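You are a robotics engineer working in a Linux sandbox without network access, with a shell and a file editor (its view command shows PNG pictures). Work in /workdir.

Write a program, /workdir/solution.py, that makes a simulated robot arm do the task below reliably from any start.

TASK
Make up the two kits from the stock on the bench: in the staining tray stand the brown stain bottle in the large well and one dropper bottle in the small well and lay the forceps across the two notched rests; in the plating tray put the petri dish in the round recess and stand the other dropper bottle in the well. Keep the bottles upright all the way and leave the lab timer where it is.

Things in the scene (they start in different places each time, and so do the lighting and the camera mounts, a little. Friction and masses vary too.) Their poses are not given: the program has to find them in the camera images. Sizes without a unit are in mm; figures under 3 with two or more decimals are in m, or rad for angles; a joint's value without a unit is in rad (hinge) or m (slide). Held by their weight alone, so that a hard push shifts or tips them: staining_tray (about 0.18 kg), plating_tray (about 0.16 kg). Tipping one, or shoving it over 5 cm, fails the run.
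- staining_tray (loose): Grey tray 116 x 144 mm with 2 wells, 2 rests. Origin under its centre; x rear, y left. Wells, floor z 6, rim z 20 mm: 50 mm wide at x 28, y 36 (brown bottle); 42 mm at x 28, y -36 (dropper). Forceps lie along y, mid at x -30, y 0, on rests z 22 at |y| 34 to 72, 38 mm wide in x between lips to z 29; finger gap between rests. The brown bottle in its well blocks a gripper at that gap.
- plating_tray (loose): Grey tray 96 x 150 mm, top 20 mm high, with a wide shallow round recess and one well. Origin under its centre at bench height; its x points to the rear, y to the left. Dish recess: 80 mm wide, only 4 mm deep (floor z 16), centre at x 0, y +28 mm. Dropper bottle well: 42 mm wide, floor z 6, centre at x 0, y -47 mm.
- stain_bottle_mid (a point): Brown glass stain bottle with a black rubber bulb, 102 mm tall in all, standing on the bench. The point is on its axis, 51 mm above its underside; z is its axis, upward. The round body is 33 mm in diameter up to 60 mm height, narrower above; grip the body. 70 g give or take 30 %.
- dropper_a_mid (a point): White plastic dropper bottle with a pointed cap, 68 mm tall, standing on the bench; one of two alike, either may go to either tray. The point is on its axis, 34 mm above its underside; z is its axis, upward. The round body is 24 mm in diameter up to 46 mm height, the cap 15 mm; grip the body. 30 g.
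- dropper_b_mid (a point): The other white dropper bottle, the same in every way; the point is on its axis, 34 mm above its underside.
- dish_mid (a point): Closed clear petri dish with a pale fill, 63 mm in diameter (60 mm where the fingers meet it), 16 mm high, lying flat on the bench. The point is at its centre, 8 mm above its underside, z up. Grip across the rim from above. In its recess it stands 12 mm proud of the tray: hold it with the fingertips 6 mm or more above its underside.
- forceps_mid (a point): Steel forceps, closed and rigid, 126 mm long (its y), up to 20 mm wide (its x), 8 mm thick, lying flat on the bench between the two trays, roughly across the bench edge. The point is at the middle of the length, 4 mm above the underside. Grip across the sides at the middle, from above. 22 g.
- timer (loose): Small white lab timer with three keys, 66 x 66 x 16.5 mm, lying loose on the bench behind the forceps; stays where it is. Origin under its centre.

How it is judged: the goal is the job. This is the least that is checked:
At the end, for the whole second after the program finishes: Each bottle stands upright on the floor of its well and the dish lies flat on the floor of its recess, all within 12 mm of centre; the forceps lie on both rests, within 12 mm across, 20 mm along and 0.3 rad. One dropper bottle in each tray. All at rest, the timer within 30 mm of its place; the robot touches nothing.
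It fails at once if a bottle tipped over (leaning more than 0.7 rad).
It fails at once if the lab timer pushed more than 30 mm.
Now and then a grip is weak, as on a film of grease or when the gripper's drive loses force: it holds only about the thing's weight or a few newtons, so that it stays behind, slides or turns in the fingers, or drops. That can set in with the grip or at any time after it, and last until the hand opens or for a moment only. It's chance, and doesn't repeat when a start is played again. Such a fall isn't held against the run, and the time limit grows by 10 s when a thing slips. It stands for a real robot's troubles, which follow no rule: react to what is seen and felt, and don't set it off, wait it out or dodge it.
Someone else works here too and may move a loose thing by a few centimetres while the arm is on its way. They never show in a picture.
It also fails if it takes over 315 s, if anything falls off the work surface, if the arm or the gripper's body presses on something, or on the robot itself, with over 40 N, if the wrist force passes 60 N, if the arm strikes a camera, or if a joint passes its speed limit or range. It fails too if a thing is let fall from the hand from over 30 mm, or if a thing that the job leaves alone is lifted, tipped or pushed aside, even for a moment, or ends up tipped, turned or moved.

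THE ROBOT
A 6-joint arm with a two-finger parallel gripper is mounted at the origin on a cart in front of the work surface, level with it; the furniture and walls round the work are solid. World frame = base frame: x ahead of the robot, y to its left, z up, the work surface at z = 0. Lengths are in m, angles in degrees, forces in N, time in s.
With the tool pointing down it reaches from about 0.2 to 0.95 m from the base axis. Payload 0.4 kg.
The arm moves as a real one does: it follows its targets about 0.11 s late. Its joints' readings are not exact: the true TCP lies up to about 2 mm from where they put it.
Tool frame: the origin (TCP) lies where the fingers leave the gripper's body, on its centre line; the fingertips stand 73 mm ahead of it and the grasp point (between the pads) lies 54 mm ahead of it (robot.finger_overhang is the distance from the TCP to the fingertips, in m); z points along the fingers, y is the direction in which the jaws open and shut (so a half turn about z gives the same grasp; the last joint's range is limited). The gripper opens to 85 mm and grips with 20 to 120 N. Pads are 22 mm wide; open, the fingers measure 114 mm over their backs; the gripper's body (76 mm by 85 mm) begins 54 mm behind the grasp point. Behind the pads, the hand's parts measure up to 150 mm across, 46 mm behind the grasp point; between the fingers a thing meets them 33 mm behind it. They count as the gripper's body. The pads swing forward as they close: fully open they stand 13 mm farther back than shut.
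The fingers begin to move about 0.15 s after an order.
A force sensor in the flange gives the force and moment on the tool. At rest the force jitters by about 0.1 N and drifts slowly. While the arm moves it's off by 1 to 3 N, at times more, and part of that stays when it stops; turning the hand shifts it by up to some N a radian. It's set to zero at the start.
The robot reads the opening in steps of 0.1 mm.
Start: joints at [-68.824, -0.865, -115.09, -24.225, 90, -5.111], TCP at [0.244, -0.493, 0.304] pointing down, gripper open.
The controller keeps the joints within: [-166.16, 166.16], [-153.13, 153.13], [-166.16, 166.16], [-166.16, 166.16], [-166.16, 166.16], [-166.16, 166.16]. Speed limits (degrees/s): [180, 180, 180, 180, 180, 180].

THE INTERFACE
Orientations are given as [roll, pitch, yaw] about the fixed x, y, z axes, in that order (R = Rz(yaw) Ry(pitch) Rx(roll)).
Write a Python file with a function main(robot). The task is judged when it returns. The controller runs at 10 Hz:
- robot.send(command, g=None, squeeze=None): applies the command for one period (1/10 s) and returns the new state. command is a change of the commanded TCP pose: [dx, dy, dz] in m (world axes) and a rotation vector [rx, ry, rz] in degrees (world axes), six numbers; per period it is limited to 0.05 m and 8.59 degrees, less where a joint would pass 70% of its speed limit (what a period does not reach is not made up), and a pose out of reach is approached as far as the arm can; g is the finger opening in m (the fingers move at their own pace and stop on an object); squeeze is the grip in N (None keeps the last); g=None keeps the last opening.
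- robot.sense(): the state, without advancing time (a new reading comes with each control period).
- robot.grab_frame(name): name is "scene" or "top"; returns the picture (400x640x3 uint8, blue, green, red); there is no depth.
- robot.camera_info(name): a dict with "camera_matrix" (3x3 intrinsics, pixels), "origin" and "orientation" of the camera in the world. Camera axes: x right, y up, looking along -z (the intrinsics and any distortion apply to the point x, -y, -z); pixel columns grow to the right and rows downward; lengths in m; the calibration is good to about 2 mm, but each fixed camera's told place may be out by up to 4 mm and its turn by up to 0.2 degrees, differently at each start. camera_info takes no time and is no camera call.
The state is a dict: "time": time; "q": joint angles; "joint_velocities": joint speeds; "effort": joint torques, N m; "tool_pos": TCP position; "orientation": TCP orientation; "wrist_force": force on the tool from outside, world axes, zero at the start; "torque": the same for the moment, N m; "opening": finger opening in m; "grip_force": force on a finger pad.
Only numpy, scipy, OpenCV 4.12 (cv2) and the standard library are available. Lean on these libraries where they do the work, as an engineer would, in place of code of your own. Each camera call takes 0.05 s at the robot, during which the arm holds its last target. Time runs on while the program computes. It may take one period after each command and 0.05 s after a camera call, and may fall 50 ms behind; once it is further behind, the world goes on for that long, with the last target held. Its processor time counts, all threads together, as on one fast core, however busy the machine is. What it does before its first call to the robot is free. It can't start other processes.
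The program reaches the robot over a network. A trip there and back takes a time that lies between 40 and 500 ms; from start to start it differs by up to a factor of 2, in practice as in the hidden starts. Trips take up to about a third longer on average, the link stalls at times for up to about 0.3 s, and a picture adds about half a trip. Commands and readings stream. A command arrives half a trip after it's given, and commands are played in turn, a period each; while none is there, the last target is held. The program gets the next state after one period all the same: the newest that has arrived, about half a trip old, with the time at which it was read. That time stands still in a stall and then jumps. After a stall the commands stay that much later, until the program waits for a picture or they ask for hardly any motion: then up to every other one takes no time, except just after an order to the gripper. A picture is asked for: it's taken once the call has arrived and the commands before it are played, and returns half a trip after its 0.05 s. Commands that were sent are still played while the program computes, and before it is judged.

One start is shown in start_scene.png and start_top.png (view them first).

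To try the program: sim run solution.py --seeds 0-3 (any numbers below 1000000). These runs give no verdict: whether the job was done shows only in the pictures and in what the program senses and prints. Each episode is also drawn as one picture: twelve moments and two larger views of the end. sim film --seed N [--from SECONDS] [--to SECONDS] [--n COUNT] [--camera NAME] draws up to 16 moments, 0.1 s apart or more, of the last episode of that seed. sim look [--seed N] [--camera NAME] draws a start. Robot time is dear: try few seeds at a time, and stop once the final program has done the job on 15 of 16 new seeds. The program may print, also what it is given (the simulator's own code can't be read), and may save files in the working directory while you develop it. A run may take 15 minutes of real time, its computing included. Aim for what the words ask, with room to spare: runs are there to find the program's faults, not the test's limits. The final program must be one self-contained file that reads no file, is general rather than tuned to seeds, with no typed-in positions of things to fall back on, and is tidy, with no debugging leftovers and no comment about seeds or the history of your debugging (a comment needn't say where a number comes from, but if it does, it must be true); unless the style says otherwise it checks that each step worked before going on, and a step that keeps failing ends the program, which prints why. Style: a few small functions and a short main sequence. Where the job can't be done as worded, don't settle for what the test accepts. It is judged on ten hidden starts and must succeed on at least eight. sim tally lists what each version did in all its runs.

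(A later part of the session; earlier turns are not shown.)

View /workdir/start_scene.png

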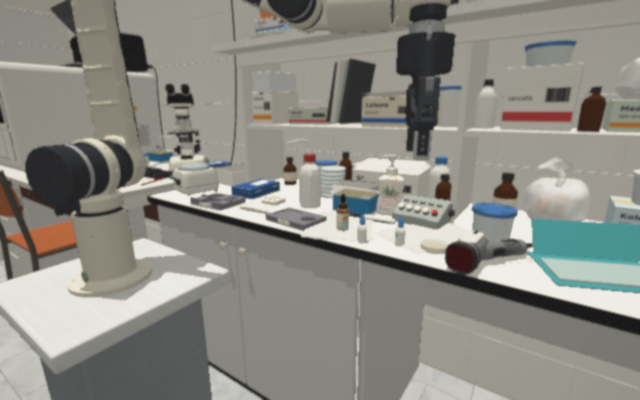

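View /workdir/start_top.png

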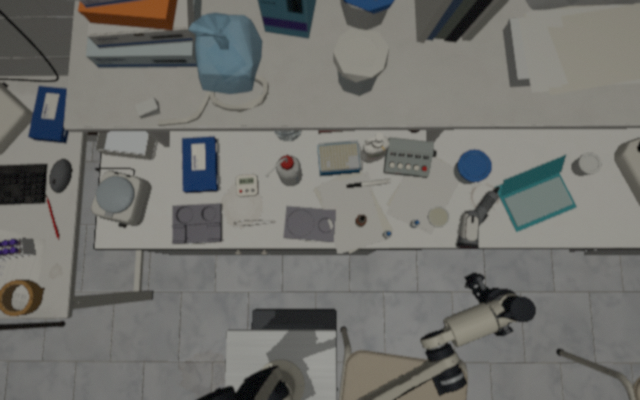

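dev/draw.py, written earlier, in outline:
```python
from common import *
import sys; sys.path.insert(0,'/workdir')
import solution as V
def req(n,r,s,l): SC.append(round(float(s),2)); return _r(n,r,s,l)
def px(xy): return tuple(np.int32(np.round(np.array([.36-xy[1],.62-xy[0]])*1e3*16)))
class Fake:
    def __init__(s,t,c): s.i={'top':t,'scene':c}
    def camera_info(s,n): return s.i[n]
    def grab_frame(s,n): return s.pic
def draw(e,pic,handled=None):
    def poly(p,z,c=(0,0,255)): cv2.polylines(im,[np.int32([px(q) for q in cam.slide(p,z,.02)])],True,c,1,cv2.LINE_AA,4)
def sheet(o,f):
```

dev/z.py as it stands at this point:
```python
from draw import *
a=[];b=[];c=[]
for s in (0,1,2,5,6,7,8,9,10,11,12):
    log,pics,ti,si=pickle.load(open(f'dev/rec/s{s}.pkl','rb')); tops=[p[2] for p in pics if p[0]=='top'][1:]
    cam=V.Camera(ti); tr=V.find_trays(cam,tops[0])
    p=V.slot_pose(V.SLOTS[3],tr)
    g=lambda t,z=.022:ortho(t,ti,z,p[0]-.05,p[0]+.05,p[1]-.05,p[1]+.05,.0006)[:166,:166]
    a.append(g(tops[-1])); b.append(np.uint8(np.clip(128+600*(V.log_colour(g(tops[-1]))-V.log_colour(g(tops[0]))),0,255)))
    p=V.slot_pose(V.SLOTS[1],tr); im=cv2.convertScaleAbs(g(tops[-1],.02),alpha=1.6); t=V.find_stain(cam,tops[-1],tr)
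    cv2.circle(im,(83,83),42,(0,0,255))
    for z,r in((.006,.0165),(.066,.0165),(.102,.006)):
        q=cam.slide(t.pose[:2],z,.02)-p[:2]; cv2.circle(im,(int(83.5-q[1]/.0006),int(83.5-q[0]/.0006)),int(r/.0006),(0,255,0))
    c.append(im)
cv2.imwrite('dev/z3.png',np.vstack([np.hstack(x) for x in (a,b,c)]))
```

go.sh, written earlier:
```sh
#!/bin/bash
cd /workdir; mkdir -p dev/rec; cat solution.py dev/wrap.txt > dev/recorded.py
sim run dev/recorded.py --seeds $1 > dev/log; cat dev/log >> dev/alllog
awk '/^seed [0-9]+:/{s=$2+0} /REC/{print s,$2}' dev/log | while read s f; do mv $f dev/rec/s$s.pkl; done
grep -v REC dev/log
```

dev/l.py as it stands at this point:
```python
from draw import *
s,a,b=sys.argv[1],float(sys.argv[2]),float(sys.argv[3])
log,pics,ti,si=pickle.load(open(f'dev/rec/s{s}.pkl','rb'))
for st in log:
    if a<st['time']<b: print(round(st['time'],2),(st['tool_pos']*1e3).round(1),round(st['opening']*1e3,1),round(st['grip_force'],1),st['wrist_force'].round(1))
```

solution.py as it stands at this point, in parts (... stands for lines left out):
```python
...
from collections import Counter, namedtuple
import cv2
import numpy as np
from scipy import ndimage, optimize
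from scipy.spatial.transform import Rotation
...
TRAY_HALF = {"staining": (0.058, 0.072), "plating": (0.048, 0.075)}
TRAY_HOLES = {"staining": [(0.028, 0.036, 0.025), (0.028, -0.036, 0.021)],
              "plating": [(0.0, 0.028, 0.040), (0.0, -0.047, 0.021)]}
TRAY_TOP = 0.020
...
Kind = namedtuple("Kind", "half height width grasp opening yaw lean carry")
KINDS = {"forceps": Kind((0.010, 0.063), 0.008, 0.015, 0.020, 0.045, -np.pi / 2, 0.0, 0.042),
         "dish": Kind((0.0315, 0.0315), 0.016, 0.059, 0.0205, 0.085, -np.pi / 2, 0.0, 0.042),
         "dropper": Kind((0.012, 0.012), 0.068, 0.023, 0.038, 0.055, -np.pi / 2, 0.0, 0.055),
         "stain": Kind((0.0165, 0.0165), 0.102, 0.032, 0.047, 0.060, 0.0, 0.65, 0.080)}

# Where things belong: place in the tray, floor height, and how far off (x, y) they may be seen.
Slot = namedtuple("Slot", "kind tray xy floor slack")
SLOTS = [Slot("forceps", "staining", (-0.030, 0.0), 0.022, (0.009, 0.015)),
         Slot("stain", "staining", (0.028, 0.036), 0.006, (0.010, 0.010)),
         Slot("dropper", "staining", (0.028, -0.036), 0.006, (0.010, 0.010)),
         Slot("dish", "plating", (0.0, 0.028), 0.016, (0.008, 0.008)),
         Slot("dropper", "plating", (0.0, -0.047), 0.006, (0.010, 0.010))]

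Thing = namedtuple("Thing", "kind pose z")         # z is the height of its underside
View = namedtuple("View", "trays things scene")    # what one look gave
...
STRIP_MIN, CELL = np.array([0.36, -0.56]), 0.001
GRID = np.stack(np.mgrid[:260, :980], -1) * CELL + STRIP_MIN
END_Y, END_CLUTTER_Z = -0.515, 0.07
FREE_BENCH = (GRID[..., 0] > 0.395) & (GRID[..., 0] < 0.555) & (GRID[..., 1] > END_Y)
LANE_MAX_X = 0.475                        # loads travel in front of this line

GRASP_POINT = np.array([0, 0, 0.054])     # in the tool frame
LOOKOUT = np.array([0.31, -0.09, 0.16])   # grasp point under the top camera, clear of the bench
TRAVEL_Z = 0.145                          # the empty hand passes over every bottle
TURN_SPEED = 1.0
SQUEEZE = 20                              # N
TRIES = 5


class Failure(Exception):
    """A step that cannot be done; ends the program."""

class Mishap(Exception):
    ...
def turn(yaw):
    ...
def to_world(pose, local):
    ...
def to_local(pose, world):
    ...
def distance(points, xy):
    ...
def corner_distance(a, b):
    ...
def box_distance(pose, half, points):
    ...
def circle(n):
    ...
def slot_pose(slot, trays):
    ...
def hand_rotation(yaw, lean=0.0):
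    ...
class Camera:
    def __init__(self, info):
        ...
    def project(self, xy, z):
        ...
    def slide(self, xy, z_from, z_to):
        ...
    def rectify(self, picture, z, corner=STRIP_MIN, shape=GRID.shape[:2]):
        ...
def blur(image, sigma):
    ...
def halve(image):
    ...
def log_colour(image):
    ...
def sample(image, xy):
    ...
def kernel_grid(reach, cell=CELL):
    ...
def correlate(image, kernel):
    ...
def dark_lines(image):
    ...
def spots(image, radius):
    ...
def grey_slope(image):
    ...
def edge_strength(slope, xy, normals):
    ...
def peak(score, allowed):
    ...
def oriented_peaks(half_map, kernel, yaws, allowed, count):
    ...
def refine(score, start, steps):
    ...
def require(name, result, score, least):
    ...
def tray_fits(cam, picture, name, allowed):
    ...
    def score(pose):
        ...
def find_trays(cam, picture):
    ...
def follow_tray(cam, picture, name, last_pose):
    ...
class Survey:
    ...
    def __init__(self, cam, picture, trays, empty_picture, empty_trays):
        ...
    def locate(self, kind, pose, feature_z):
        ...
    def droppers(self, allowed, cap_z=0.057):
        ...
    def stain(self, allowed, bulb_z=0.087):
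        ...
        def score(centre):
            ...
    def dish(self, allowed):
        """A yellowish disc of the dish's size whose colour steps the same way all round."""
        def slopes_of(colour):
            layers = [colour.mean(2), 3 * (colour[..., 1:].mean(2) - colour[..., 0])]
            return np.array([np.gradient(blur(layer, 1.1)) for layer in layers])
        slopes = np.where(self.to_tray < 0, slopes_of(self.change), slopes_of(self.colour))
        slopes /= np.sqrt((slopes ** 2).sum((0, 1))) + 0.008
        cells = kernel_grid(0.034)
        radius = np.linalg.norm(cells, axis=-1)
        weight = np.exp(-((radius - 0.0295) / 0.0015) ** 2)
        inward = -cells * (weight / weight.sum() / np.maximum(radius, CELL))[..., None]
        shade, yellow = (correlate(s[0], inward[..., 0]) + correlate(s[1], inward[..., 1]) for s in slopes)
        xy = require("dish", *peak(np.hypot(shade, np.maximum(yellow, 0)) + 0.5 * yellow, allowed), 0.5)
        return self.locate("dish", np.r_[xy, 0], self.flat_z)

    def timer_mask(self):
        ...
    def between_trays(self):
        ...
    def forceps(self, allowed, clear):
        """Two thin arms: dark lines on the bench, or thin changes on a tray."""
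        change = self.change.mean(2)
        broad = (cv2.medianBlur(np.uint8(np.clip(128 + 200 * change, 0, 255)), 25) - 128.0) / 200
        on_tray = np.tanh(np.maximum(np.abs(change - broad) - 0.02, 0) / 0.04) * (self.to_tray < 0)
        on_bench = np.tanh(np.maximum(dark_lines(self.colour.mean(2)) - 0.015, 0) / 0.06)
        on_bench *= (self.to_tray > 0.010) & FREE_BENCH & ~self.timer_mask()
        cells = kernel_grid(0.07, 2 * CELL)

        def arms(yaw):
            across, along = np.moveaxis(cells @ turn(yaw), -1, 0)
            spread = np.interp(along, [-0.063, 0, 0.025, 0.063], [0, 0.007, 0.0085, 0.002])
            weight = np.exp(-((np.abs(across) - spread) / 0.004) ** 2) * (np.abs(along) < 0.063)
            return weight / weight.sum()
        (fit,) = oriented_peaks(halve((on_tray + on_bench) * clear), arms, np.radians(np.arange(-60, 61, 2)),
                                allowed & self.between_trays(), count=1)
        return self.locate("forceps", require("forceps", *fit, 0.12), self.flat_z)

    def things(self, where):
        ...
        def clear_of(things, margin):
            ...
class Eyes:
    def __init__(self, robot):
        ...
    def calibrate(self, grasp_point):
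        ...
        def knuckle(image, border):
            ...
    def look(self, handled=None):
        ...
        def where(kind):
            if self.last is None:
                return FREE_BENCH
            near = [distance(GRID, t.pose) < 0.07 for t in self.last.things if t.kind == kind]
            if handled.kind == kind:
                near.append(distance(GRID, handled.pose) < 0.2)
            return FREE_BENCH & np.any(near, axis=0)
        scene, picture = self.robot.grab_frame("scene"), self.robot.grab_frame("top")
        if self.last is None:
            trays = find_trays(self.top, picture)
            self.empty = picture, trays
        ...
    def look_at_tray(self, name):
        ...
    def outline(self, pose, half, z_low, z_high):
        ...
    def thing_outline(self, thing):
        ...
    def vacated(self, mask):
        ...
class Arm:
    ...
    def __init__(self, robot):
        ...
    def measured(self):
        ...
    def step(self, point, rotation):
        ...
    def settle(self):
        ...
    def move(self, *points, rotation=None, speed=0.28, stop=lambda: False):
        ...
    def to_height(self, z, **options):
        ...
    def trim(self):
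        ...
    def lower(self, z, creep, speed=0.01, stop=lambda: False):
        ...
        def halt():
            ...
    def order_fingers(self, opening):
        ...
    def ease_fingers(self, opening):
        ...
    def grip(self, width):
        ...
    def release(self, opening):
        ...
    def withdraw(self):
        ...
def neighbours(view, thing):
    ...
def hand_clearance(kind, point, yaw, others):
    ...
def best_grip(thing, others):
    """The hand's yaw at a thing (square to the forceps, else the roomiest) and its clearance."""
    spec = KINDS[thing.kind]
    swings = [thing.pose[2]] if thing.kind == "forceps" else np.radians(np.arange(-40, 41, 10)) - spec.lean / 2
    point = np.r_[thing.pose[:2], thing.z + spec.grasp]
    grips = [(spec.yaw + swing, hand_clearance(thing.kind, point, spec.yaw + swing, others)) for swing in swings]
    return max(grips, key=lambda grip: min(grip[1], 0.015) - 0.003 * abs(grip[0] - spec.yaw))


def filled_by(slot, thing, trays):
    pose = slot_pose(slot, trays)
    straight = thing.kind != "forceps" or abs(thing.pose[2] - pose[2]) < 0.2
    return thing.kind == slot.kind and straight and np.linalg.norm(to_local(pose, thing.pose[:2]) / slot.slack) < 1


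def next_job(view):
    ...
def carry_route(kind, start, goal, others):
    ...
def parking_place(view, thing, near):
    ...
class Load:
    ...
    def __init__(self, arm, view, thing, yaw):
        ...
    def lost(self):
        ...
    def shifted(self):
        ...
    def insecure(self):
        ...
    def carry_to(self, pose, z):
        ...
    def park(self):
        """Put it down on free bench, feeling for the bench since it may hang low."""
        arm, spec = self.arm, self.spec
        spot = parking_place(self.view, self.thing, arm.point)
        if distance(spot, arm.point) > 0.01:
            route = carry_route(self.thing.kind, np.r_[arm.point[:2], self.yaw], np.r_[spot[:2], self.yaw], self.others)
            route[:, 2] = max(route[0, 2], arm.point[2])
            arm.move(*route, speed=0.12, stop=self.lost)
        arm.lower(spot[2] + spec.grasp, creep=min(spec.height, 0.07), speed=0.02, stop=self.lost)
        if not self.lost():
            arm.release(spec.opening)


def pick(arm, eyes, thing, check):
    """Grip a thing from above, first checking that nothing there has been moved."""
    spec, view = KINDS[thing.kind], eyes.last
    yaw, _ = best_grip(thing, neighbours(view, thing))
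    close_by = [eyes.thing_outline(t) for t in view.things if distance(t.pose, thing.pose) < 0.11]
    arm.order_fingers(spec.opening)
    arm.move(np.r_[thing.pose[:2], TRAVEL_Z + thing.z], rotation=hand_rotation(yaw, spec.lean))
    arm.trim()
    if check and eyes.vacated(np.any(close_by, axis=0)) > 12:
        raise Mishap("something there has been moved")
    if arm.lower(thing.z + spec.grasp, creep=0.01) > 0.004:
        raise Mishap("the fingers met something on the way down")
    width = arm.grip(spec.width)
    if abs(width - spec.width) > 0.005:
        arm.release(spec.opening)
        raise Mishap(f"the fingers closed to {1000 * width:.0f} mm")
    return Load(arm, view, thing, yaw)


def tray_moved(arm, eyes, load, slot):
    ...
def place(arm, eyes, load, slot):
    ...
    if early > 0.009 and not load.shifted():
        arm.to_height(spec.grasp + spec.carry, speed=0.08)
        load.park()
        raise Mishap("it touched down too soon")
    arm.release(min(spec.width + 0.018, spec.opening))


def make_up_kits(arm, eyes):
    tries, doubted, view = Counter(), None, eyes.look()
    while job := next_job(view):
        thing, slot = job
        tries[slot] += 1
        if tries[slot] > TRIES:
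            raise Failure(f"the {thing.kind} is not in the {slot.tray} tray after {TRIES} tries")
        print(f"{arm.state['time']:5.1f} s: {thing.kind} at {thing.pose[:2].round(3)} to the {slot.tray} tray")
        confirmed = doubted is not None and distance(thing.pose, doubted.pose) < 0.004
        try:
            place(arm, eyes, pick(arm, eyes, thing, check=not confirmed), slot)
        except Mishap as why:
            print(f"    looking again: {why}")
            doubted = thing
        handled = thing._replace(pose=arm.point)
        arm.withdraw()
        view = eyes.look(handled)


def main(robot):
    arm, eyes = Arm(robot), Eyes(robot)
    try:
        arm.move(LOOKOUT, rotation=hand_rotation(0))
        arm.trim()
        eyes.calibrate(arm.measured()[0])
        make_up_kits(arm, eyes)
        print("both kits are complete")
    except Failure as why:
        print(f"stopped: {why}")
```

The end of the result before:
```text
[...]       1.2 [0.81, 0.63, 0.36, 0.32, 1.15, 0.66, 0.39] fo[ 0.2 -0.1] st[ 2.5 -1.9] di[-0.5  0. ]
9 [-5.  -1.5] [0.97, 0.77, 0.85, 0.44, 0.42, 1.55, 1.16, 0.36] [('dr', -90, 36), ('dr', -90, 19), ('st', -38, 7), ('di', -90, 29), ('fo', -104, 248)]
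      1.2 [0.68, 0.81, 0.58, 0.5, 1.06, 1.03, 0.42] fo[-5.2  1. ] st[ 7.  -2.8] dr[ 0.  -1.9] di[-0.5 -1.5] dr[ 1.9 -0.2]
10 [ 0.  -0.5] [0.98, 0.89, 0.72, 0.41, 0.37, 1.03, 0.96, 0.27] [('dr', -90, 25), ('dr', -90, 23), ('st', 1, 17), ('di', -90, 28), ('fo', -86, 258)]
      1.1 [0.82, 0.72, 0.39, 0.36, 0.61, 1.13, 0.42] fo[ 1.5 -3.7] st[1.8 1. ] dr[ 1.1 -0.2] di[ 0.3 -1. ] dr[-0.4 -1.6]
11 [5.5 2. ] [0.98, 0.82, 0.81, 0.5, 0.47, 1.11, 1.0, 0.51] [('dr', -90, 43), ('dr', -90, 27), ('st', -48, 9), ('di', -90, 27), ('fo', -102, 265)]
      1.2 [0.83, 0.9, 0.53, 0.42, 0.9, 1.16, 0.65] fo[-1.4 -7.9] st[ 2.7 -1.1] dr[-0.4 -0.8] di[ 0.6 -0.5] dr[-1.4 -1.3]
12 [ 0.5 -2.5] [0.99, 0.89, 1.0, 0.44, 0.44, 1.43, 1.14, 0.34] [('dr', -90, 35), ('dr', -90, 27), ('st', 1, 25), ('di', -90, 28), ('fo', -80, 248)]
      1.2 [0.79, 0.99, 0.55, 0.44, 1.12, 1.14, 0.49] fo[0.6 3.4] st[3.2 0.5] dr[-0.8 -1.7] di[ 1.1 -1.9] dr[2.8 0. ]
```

```bash
cd /workdir; python3 - <<'E'
s=open('solution.py').read()
def rep(a,b):
    global s
    assert s.count(a)==1,a
    s=s.replace(a,b)
rep('''    swings = [thing.pose[2]] if thing.kind == "forceps" else np.radians(np.arange(-40, 41, 10)) - spec.lean / 2
    point = np.r_[thing.pose[:2], thing.z + spec.grasp]
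    grips = [(spec.yaw + swing, hand_clearance(thing.kind, point, spec.yaw + swing, others)) for swing in swings]
''','''    if thing.kind == "forceps":
        yaws = [spec.yaw + thing.pose[2]]
    else:
        yaws = [yaw for yaw in spec.yaw + np.radians(np.arange(-60, 41, 10)) if yaw > MIN_YAW]
    point = np.r_[thing.pose[:2], thing.z + spec.grasp]
    grips = [(yaw, hand_clearance(thing.kind, point, yaw, others)) for yaw in yaws]
''')
rep("TURN_SPEED = 1.0\n","MIN_YAW = -2.2                            # keeps the last joint within its range\nTURN_SPEED = 1.0\n")
open('solution.py','w').write(s)
E
cat > dev/t3.py <<'E'
from draw import *
import re
src=open('solution.py').read()
for r,w in ((.0295,.0015),(.028,.0015),(.028,.0025),(.027,.0025),(.029,.0025)):
    ns={}; exec(src.replace('(radius - 0.0295) / 0.0015',f'(radius - {r}) / {w}'),ns); out=[]
    pk=ns['peak']
    def peak(sc,al):
        a=pk(sc,al); b=pk(sc,al&(V.distance(V.GRID,a[0])>.03)); out.append('%.2f/%.2f'%(a[1],b[1])); return a
    for s in (5,8,9,7,2,0):
        log,pics,ti,si=pickle.load(open(f'dev/rec/s{s}.pkl','rb')); tops=[p[2] for p in pics if p[0]=='top'][1:]
        cam=V.Camera(ti); tr=V.find_trays(cam,tops[0])
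        for p in (tops[0],tops[-1]):
            S=ns['Survey'](cam,p,tr,tops[0],tr); st=S.stain(V.FREE_BENCH); ns['peak']=peak; S.dish(V.FREE_BENCH&(V.distance(V.GRID,st.pose)>.042)); ns['peak']=pk
    print(r,w,*out)
E
python3 dev/t3.py
```

```text
0.0295 0.0015 1.20/0.41 0.87/0.47 1.20/0.44 0.66/0.45 1.16/0.38 1.03/0.48 1.07/0.42 1.02/0.45 0.90/0.43 1.02/0.51 1.04/0.39 1.12/0.47
0.028 0.0015 1.21/0.42 0.99/0.49 1.21/0.46 0.98/0.46 1.19/0.41 1.04/0.51 1.09/0.40 1.00/0.45 1.03/0.41 1.05/0.53 1.10/0.40 1.12/0.46
0.028 0.0025 1.18/0.41 0.94/0.45 1.19/0.43 0.86/0.43 1.17/0.38 1.02/0.49 1.06/0.39 0.98/0.42 0.99/0.41 1.01/0.51 1.07/0.37 1.09/0.42
0.027 0.0025 1.16/0.41 0.99/0.44 1.18/0.46 0.97/0.46 1.17/0.40 1.03/0.49 1.05/0.39 0.97/0.43 1.03/0.40 1.00/0.54 1.08/0.38 1.06/0.46
0.029 0.0025 1.18/0.40 0.86/0.45 1.19/0.42 0.67/0.42 1.15/0.37 1.01/0.47 1.06/0.40 0.99/0.42 0.91/0.42 0.99/0.50 1.04/0.37 1.10/0.44
```

```bash
cd /workdir; sed -i 's/(radius - 0.0295) \/ 0.0015/(radius - 0.028) \/ 0.0015/; s/0.5 \* yellow, allowed), 0.5)/0.5 * yellow, allowed), 0.6)/' solution.py
cat >> dev/wrap.txt <<'E'

_vac,_low,_nj,_park=Eyes.vacated,Arm.lower,next_job,Load.park
def vac(s,m):
    n=_vac(s,m)
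    if n: print('      [vacated',n,']')
    return n
def low(s,*a,**k):
    e=_low(s,*a,**k)
    if e: print('      [contact %.1f early at %.1f s]'%(e*1e3,s.state['time']))
    return e
def next_job(view):
    j=_nj(view)
    if j is None: print('      ',' '.join(f"{s.kind[:2]}{(1e3*to_local(slot_pose(s,view.trays),t.pose[:2])).round(1)}" for s in SLOTS for t in view.things if filled_by(s,t,view.trays)))
    return j
def park(s):
    st=s.arm.state; print('      [park at %.1f s opening %.1f force %.1f'%(st['time'],st['opening']*1e3,st['grip_force']),s.arm.point.round(3),']'); _park(s)
Eyes.vacated,Arm.lower,Load.park=vac,low,park
E
dev/go.sh 8,9,13,14 || true
```

```text
seed 8: ran (167.73 s, 6.65 s of it while the program computed)
  peaks (forces smoothed over 0.04 s; joint_speed as a share of its limit): {'wrist_N': 3.7, 'joint_speed': 0.41}; upsets: ['stain_bottle was moved 16 mm at 37.5 s']
  printed:
      4.6 s: forceps at [0.454 0.074] to the staining tray
     33.4 s: dish at [ 0.459 -0.232] to the plating tray
          [vacated 366 ]
        looking again: something there has been moved
     41.5 s: dish at [ 0.458 -0.232] to the plating tray
          [vacated 10 ]
     67.3 s: stain at [ 0.443 -0.293] to the staining tray
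    100.8 s: dropper at [ 0.468 -0.388] to the staining tray
    133.7 s: dropper at [ 0.478 -0.47 ] to the plating tray
           fo[0.3 1. ] st[ 2.6 -1.4] dr[1.1 0. ] di[0.4 0.2] dr[ 0.1 -1.3]
    both kits are complete
seed 9: ran (154.58 s, 5.66 s of it while the program computed)
  peaks (forces smoothed over 0.04 s; joint_speed as a share of its limit): {'wrist_N': 3.66, 'joint_speed': 0.4}; upsets: ['stain_bottle was moved 22 mm at 67.0 s']
  printed:
      4.8 s: forceps at [0.464 0.082] to the staining tray
     31.4 s: dish at [ 0.456 -0.23 ] to the plating tray
     60.7 s: dropper at [ 0.477 -0.305] to the plating tray
     90.9 s: dropper at [ 0.475 -0.391] to the staining tray
    119.5 s: stain at [ 0.475 -0.476] to the staining tray
           fo[-4.8 -1.2] st[5.6 0.5] dr[-0.2 -1.6] di[2.8 1.1] dr[ 1.9 -0.3]
    both kits are complete
seed 13: ran (192.36 s, 7.06 s of it while the program computed)
  peaks (forces smoothed over 0.04 s; joint_speed as a share of its limit): {'wrist_N': 19.18, 'joint_speed': 0.47}; upsets: ['stain_bottle was moved 32 mm at 22.5 s']
  printed:
      4.8 s: forceps at [0.442 0.082] to the staining tray
     31.2 s: dish at [ 0.491 -0.233] to the plating tray
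          [park at 46.5 s opening 59.4 force 7.6 [ 0.475 -0.122  0.066] ]
          [contact 3.9 early at 52.6 s]
        looking again: the grip failed
     57.0 s: dish at [ 0.471 -0.198] to the plating tray
     86.3 s: stain at [ 0.434 -0.335] to the staining tray
          [vacated 42 ]
        the tray may have been moved: stepping aside for a look
    126.0 s: dropper at [ 0.438 -0.387] to the plating tray
    159.4 s: dropper at [ 0.495 -0.466] to the staining tray
          [vacated 10 ]
           fo[ 1.  -2.5] st[2.9 0.2] dr[0.8 0.3] di[ 2.  -0.8] dr[1.6 0.7]
    both kits are complete
seed 14: ran (186.16 s, 7.57 s of it while the program computed)
  peaks (forces smoothed over 0.04 s; joint_speed as a share of its limit): {'wrist_N': 3.63, 'joint_speed': 0.43}
  printed:
      4.7 s: forceps at [0.471 0.067] to the staining tray
          [vacated 60 ]
        looking again: something there has been moved
     14.0 s: forceps at [0.471 0.066] to the staining tray
          [vacated 81 ]
        the tray may have been moved: stepping aside for a look
     49.2 s: dish at [ 0.465 -0.226] to the plating tray
     79.3 s: dropper at [ 0.472 -0.309] to the plating tray
    110.4 s: stain at [ 0.473 -0.384] to the staining tray
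          [vacated 238 ]
        the tray may have been moved: stepping aside for a look
    152.1 s: dropper at [ 0.498 -0.467] to the staining tray
          [vacated 2 ]
           fo[ 0.6 -0.5] st[3.8 1.8] dr[ 0.8 -0.6] di[-0.7  0.3] dr[ 0.6 -0.8]
    both kits are complete
seed 8 drawn, picture: /workdir/pics/film_34_8.png
seed 9 drawn, picture: /workdir/pics/film_34_9.png
seed 13 drawn, picture: /workdir/pics/film_34_13.png
seed 14 drawn, picture: /workdir/pics/film_34_14.png
4 run
```

```bash
cd /workdir; cat > dev/z.py <<'E'
from draw import *
o=[]
for s in (5,13,14):
    log,pics,ti,si=pickle.load(open(f'dev/rec/s{s}.pkl','rb'))
    tops=[p for p in pics if p[0]=='top']; e=V.Eyes(Fake(ti,si)); e.robot.pic=tops[0][2]
    gp=lambda st: st['tool_pos']+Rot.from_euler('xyz',st['orientation'],degrees=True).apply(V.GRASP_POINT)
    at=lambda t:[x for x in log if x['time']<t-.3][-1]
    e.calibrate(gp(at(tops[0][1]))); ti=dict(ti,origin=e.top.origin)
    for n,t,p in tops:
        st=at(t)
        if abs(st['orientation'][1])>20:
            P=gp(st); zb=P[2]-.047
            im=cv2.convertScaleAbs(ortho(p,ti,zb+.06,P[0]-.06,P[0]+.04,P[1]-.06,P[1]+.06,.0002)[:500,:600],alpha=2)
            for z,r in((0,.0165),(.06,.0165),(.08,.0105),(.096,.006)):
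                q=e.top.slide(P[:2],zb+z,zb+.06)-P[:2]; cv2.circle(im,(int(300-q[1]/.0002),int(200-q[0]/.0002)),int(r/.0002),(0,255,0))
            o.append(im)
cv2.imwrite('dev/z3.png',np.hstack(o))
E
python3 dev/z.py
```

View /workdir/dev/z3.png

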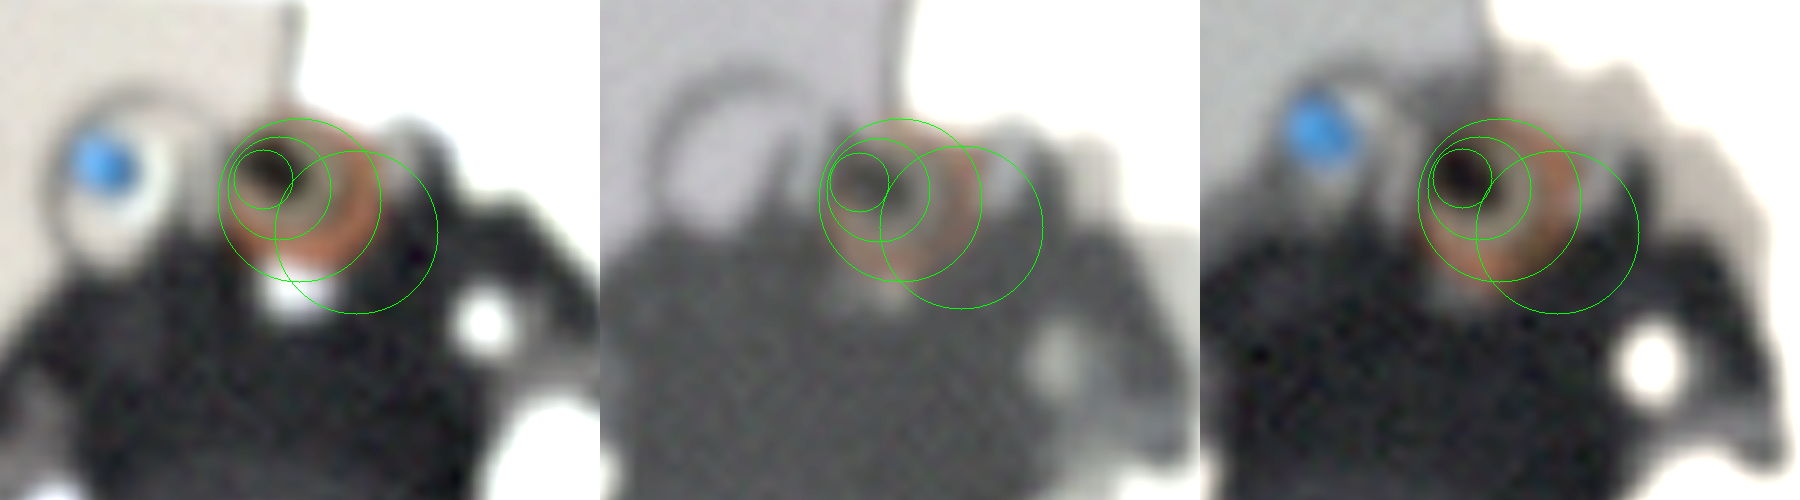

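```bash
cd /workdir; python3 - <<'E'
s=open('solution.py').read()
def rep(a,b):
    global s
    assert s.count(a)==1,a
    s=s.replace(a,b)
rep("route[:, 2] = max(route[0, 2], arm.point[2])","route[:, 2] = max(route[0, 2], arm.point[2]) + (0.03 if self.shifted() else 0)")
rep("LOOKOUT = np.array([0.31, -0.09, 0.16]) ","LOOKOUT = np.array([0.29, -0.09, 0.16]) ")
open('solution.py','w').write(s)
E
cat > dev/inject.txt <<'E'

_carry=Load.carry_to; _done=set()
def carry(s,pose,z):
    k=s.thing.kind; arm=s.arm; send=arm.robot.send; n=[0]; y0=arm.point[1]
    def bad(c,**kw):
        if k not in _done and abs(arm.point[1]-y0)>(0.03 if k!='forceps' else 0.06):
            n[0]+=1; kw['g']=s.width+0.008 if n[0]<3 else 0
            if n[0]==3: _done.add(k); print('      [INJECTED drop',k,'at',arm.point.round(3),round(arm.state['time'],1),']'); arm.robot.send=send
        return send(c,**kw)
    arm.robot.send=bad
    try: _carry(s,pose,z)
    finally: arm.robot.send=send
Load.carry_to=carry
E
sed 's/dev\/wrap.txt/dev\/wrap.txt dev\/inject.txt/' dev/go.sh > dev/goi.sh; chmod +x dev/goi.sh; dev/goi.sh 15-16
```

```text
seed 15: ran (30.43 s, 2.03 s of it while the program computed)
  peaks (forces smoothed over 0.04 s; joint_speed as a share of its limit): {'wrist_N': 2.16, 'joint_speed': 0.41}
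  printed:
      4.8 s: forceps at [0.46  0.069] to the staining tray
          [INJECTED drop forceps at [0.451 0.154 0.062] 22.3 ]
          [park at 22.8 s opening 17.1 force 2.2 [0.444 0.211 0.062] ]
        looking again: the grip failed
    stopped: cannot see the forceps (match 0.11)
seed 16: ran (142.57 s, 7.53 s of it while the program computed)
  peaks (forces smoothed over 0.04 s; joint_speed as a share of its limit): {'wrist_N': 22.0, 'joint_speed': 0.43}; upsets: ['stain_bottle was moved 20 mm at 53.2 s']
  printed:
      4.7 s: forceps at [0.467 0.074] to the staining tray
          [INJECTED drop forceps at [ 0.452 -0.015  0.062] 21.6 ]
          [park at 22.1 s opening 23.1 force 0.0 [ 0.442 -0.074  0.062] ]
        looking again: the grip failed
     24.7 s: forceps at [ 0.451 -0.007] to the staining tray
     49.5 s: dropper at [ 0.478 -0.234] to the plating tray
          [park at 61.8 s opening 23.8 force 2.0 [ 0.478 -0.234  0.038] ]
        looking again: the grip failed
     68.4 s: dropper at [ 0.477 -0.234] to the plating tray
          [INJECTED drop dropper at [ 0.475 -0.169  0.093] 83.0 ]
          [park at 83.4 s opening 31.0 force 0.0 [ 0.475 -0.109  0.093] ]
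        looking again: the grip failed
     86.0 s: dropper at [ 0.475 -0.249] to the plating tray
        looking again: the fingers closed to 0 mm
    103.7 s: dropper at [ 0.457 -0.233] to the plating tray
        looking again: the fingers closed to 0 mm
    121.3 s: dropper at [ 0.441 -0.216] to the plating tray
        looking again: the fingers closed to 0 mm
    stopped: the dropper is not in the plating tray after 5 tries
seed 15 drawn, picture: /workdir/pics/film_36_15.png
seed 16 drawn, picture: /workdir/pics/film_36_16.png
2 run
```

```bash
cd /workdir; cat > dev/z.py <<'E'
from draw import *
o=[]
for s,ks in ((15,(1,2)),(16,(2,5,6,8))):
    log,pics,ti,si=pickle.load(open(f'dev/rec/s{s}.pkl','rb'))
    tops=[p for p in pics if p[0]=='top']; sc=[p for p in pics if p[0]=='scene']
    for k in ks:
        a=cv2.convertScaleAbs(ortho(tops[k][2],ti,.01)[:280],alpha=1.4); b=[p for p in sc if p[1]<tops[k][1]][-1][2]
        o.append(np.hstack([a,cv2.resize(b[180:273,170:470],(900,280),interpolation=cv2.INTER_CUBIC)]))
cv2.imwrite('dev/z3.png',np.vstack(o))
E
python3 dev/z.py; sim film --seed 16 --from 82.9 --to 84.4 --n 12 --camera scene
```

View /workdir/dev/z3.png

```text
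picture: /workdir/pics/part_2_16.png
```

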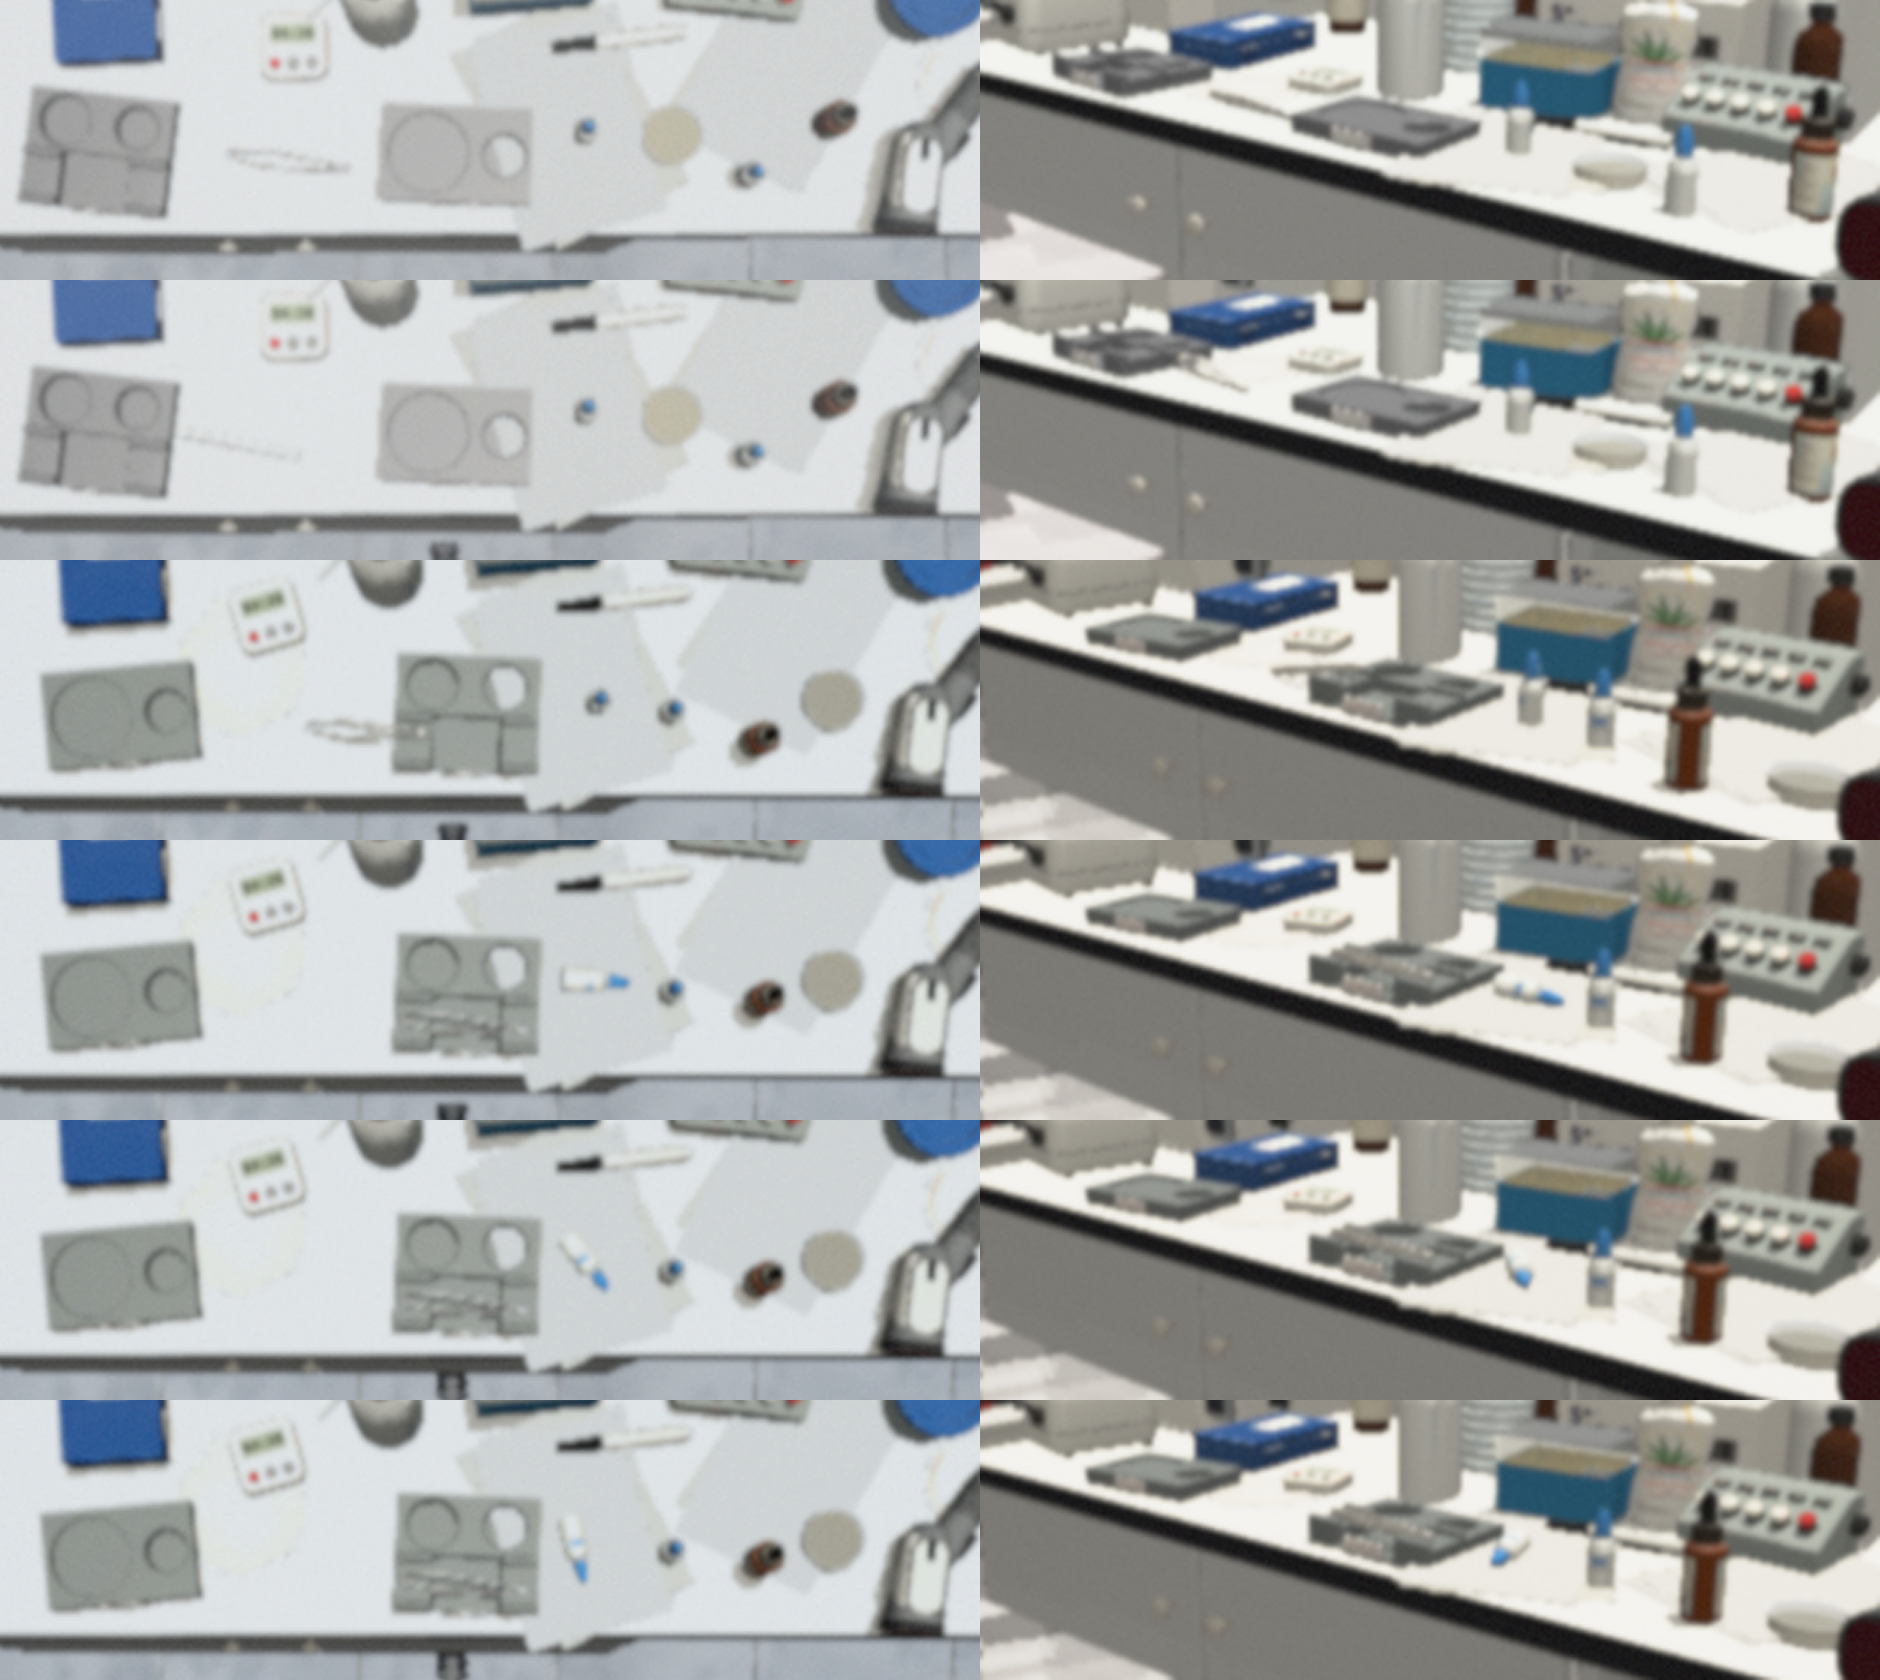

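```bash
cd /workdir; python3 - <<'E'
s=open('solution.py').read()
def rep(a,b):
    global s
    assert s.count(a)==1,a
    s=s.replace(a,b)
rep('require("forceps", *fit, 0.12)','require("forceps", *fit, 0.07)')
rep("self.empty = picture, trays","self.empty = picture, dict(trays)")
rep("    if abs(width - spec.width) > 0.005:","    if not min(spec.width - 0.005, spec.height - 0.002) < width < spec.width + 0.006:" if False else
    "    narrowest = spec.height - 0.002 if thing.kind == \"forceps\" else spec.width - 0.005    # they may lie on edge\n    if not narrowest < width < spec.width + 0.005:")
rep('''    pose = slot_pose(slot, trays)
    straight = thing.kind != "forceps" or abs(thing.pose[2] - pose[2]) < 0.2
    return thing.kind == slot.kind and straight and np.linalg.norm(to_local(pose, thing.pose[:2]) / slot.slack) < 1
''','''    pose = slot_pose(slot, trays)
    offset = np.abs(to_local(pose, thing.pose[:2]))
    if thing.kind == "forceps":    # both ends must lie between the lips
        offset[0] += KINDS["forceps"].half[1] * abs(thing.pose[2] - pose[2])
    return thing.kind == slot.kind and np.linalg.norm(offset / slot.slack) < 1
''')
rep("0.022, (0.009, 0.015))","0.022, (0.014, 0.017))")
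rep('''        view = eyes.look(handled)
''','''        view = eyes.look(handled)
    return view


def report(view):
    offsets = [f"{s.kind} {1000 * distance(t.pose, slot_pose(s, view.trays)):.0f}"
               for s in SLOTS for t in view.things if filled_by(s, t, view.trays)]
    print("both kits are complete; mm off centre:", ", ".join(offsets))
''')
rep('''        make_up_kits(arm, eyes)
        print("both kits are complete")
''','''        report(make_up_kits(arm, eyes))
''')
open('solution.py','w').write(s)
E
awk 'length>120' solution.py; cat > dev/t4.py <<'E'
from draw import *
for s in (15,16,9,11,0,2):
    log,pics,ti,si=pickle.load(open(f'dev/rec/s{s}.pkl','rb')); tops=[p[2] for p in pics if p[0]=='top'][1:]
    cam=V.Camera(ti); tr=V.find_trays(cam,tops[0]); S=V.Survey(cam,tops[-1],tr,tops[0],tr); t=S.things(lambda k:V.FREE_BENCH)[-1]
    p=V.slot_pose(V.SLOTS[0],tr); print(s,t,V.to_local(p,t.pose[:2])*1e3,t.pose[2]-p[2],V.filled_by(V.SLOTS[0],t,tr))
E
python3 dev/t4.py; sim run solution.py --seeds 100-103
```

```text
15 Thing(kind='forceps', pose=array([ 0.462,  0.137, -0.279]), z=0.0) [  40.09  -123.006] -0.1581372190402689 False
16 Thing(kind='forceps', pose=array([ 0.433, -0.106, -0.105]), z=0.022) [-1.91  -0.287] -0.06623366221484542 True
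9 Thing(kind='forceps', pose=array([ 0.437, -0.071,  0.14 ]), z=0.022) [-5.353 -0.875] 0.06572920144715458 True
11 Thing(kind='forceps', pose=array([ 0.419,  0.239, -0.175]), z=0.022) [-1.038 -7.266] -0.04878363177354725 True
0 Thing(kind='forceps', pose=array([ 0.444,  0.243, -0.07 ]), z=0.022) [2.491 4.083] 0.05559380009480967 True
2 Thing(kind='forceps', pose=array([ 0.436,  0.243, -0.035]), z=0.022) [2.191 2.864] 0.07350370497747188 True
seed 100: ran (159.27 s, 5.77 s of it while the program computed)
  peaks (forces smoothed over 0.04 s; joint_speed as a share of its limit): {'wrist_N': 3.4, 'joint_speed': 0.42}
  printed:
      4.6 s: forceps at [0.454 0.073] to the staining tray
     32.8 s: dropper at [ 0.442 -0.224] to the staining tray
     63.1 s: dish at [ 0.462 -0.308] to the plating tray
     90.7 s: stain at [ 0.462 -0.386] to the staining tray
    125.0 s: dropper at [ 0.5  -0.47] to the plating tray
    both kits are complete; mm off centre: forceps 3, stain 1, dropper 2, dish 1, dropper 1
seed 101: ran (176.82 s, 6.76 s of it while the program computed)
  peaks (forces smoothed over 0.04 s; joint_speed as a share of its limit): {'wrist_N': 3.22, 'joint_speed': 0.46}
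  printed:
      4.8 s: forceps at [0.463 0.08 ] to the staining tray
     30.9 s: dropper at [ 0.444 -0.226] to the plating tray
     60.7 s: stain at [ 0.422 -0.305] to the staining tray
     90.8 s: dropper at [ 0.453 -0.386] to the staining tray
        looking again: the grip failed
    110.4 s: dropper at [ 0.453 -0.386] to the staining tray
    138.6 s: dish at [ 0.485 -0.473] to the plating tray
    both kits are complete; mm off centre: forceps 3, stain 4, dropper 2, dish 1, dropper 1
seed 102: ran (162.68 s, 6.77 s of it while the program computed)
  peaks (forces smoothed over 0.04 s; joint_speed as a share of its limit): {'wrist_N': 8.95, 'joint_speed': 0.44}; upsets: ['stain_bottle was moved 26 mm at 35.1 s']
  printed:
      4.8 s: forceps at [0.443 0.08 ] to the staining tray
     31.8 s: dish at [ 0.446 -0.233] to the plating tray
        looking again: something there has been moved
     39.1 s: dish at [ 0.446 -0.233] to the plating tray
     64.1 s: stain at [ 0.435 -0.297] to the staining tray
     96.6 s: dropper at [ 0.441 -0.388] to the staining tray
    130.1 s: dropper at [ 0.48  -0.467] to the plating tray
    both kits are complete; mm off centre: forceps 2, stain 2, dropper 4, dish 3, dropper 1
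seed 103: ran (155.64 s, 5.56 s of it while the program computed)
  peaks (forces smoothed over 0.04 s; joint_speed as a share of its limit): {'wrist_N': 3.42, 'joint_speed': 0.41}; upsets: ['stain_bottle was moved 18 mm at 35.3 s']
  printed:
      4.8 s: forceps at [0.447 0.061] to the staining tray
     31.7 s: dish at [ 0.458 -0.23 ] to the plating tray
     61.1 s: dropper at [ 0.488 -0.311] to the plating tray
     91.8 s: stain at [ 0.435 -0.402] to the staining tray
    122.7 s: dropper at [ 0.477 -0.464] to the staining tray
    both kits are complete; mm off centre: forceps 3, stain 4, dropper 3, dish 2, dropper 3
seed 100 drawn, picture: /workdir/pics/film_40_100.png
seed 101 drawn, picture: /workdir/pics/film_40_101.png
seed 102 drawn, picture: /workdir/pics/film_40_102.png
seed 103 drawn, picture: /workdir/pics/film_40_103.png
4 run
```

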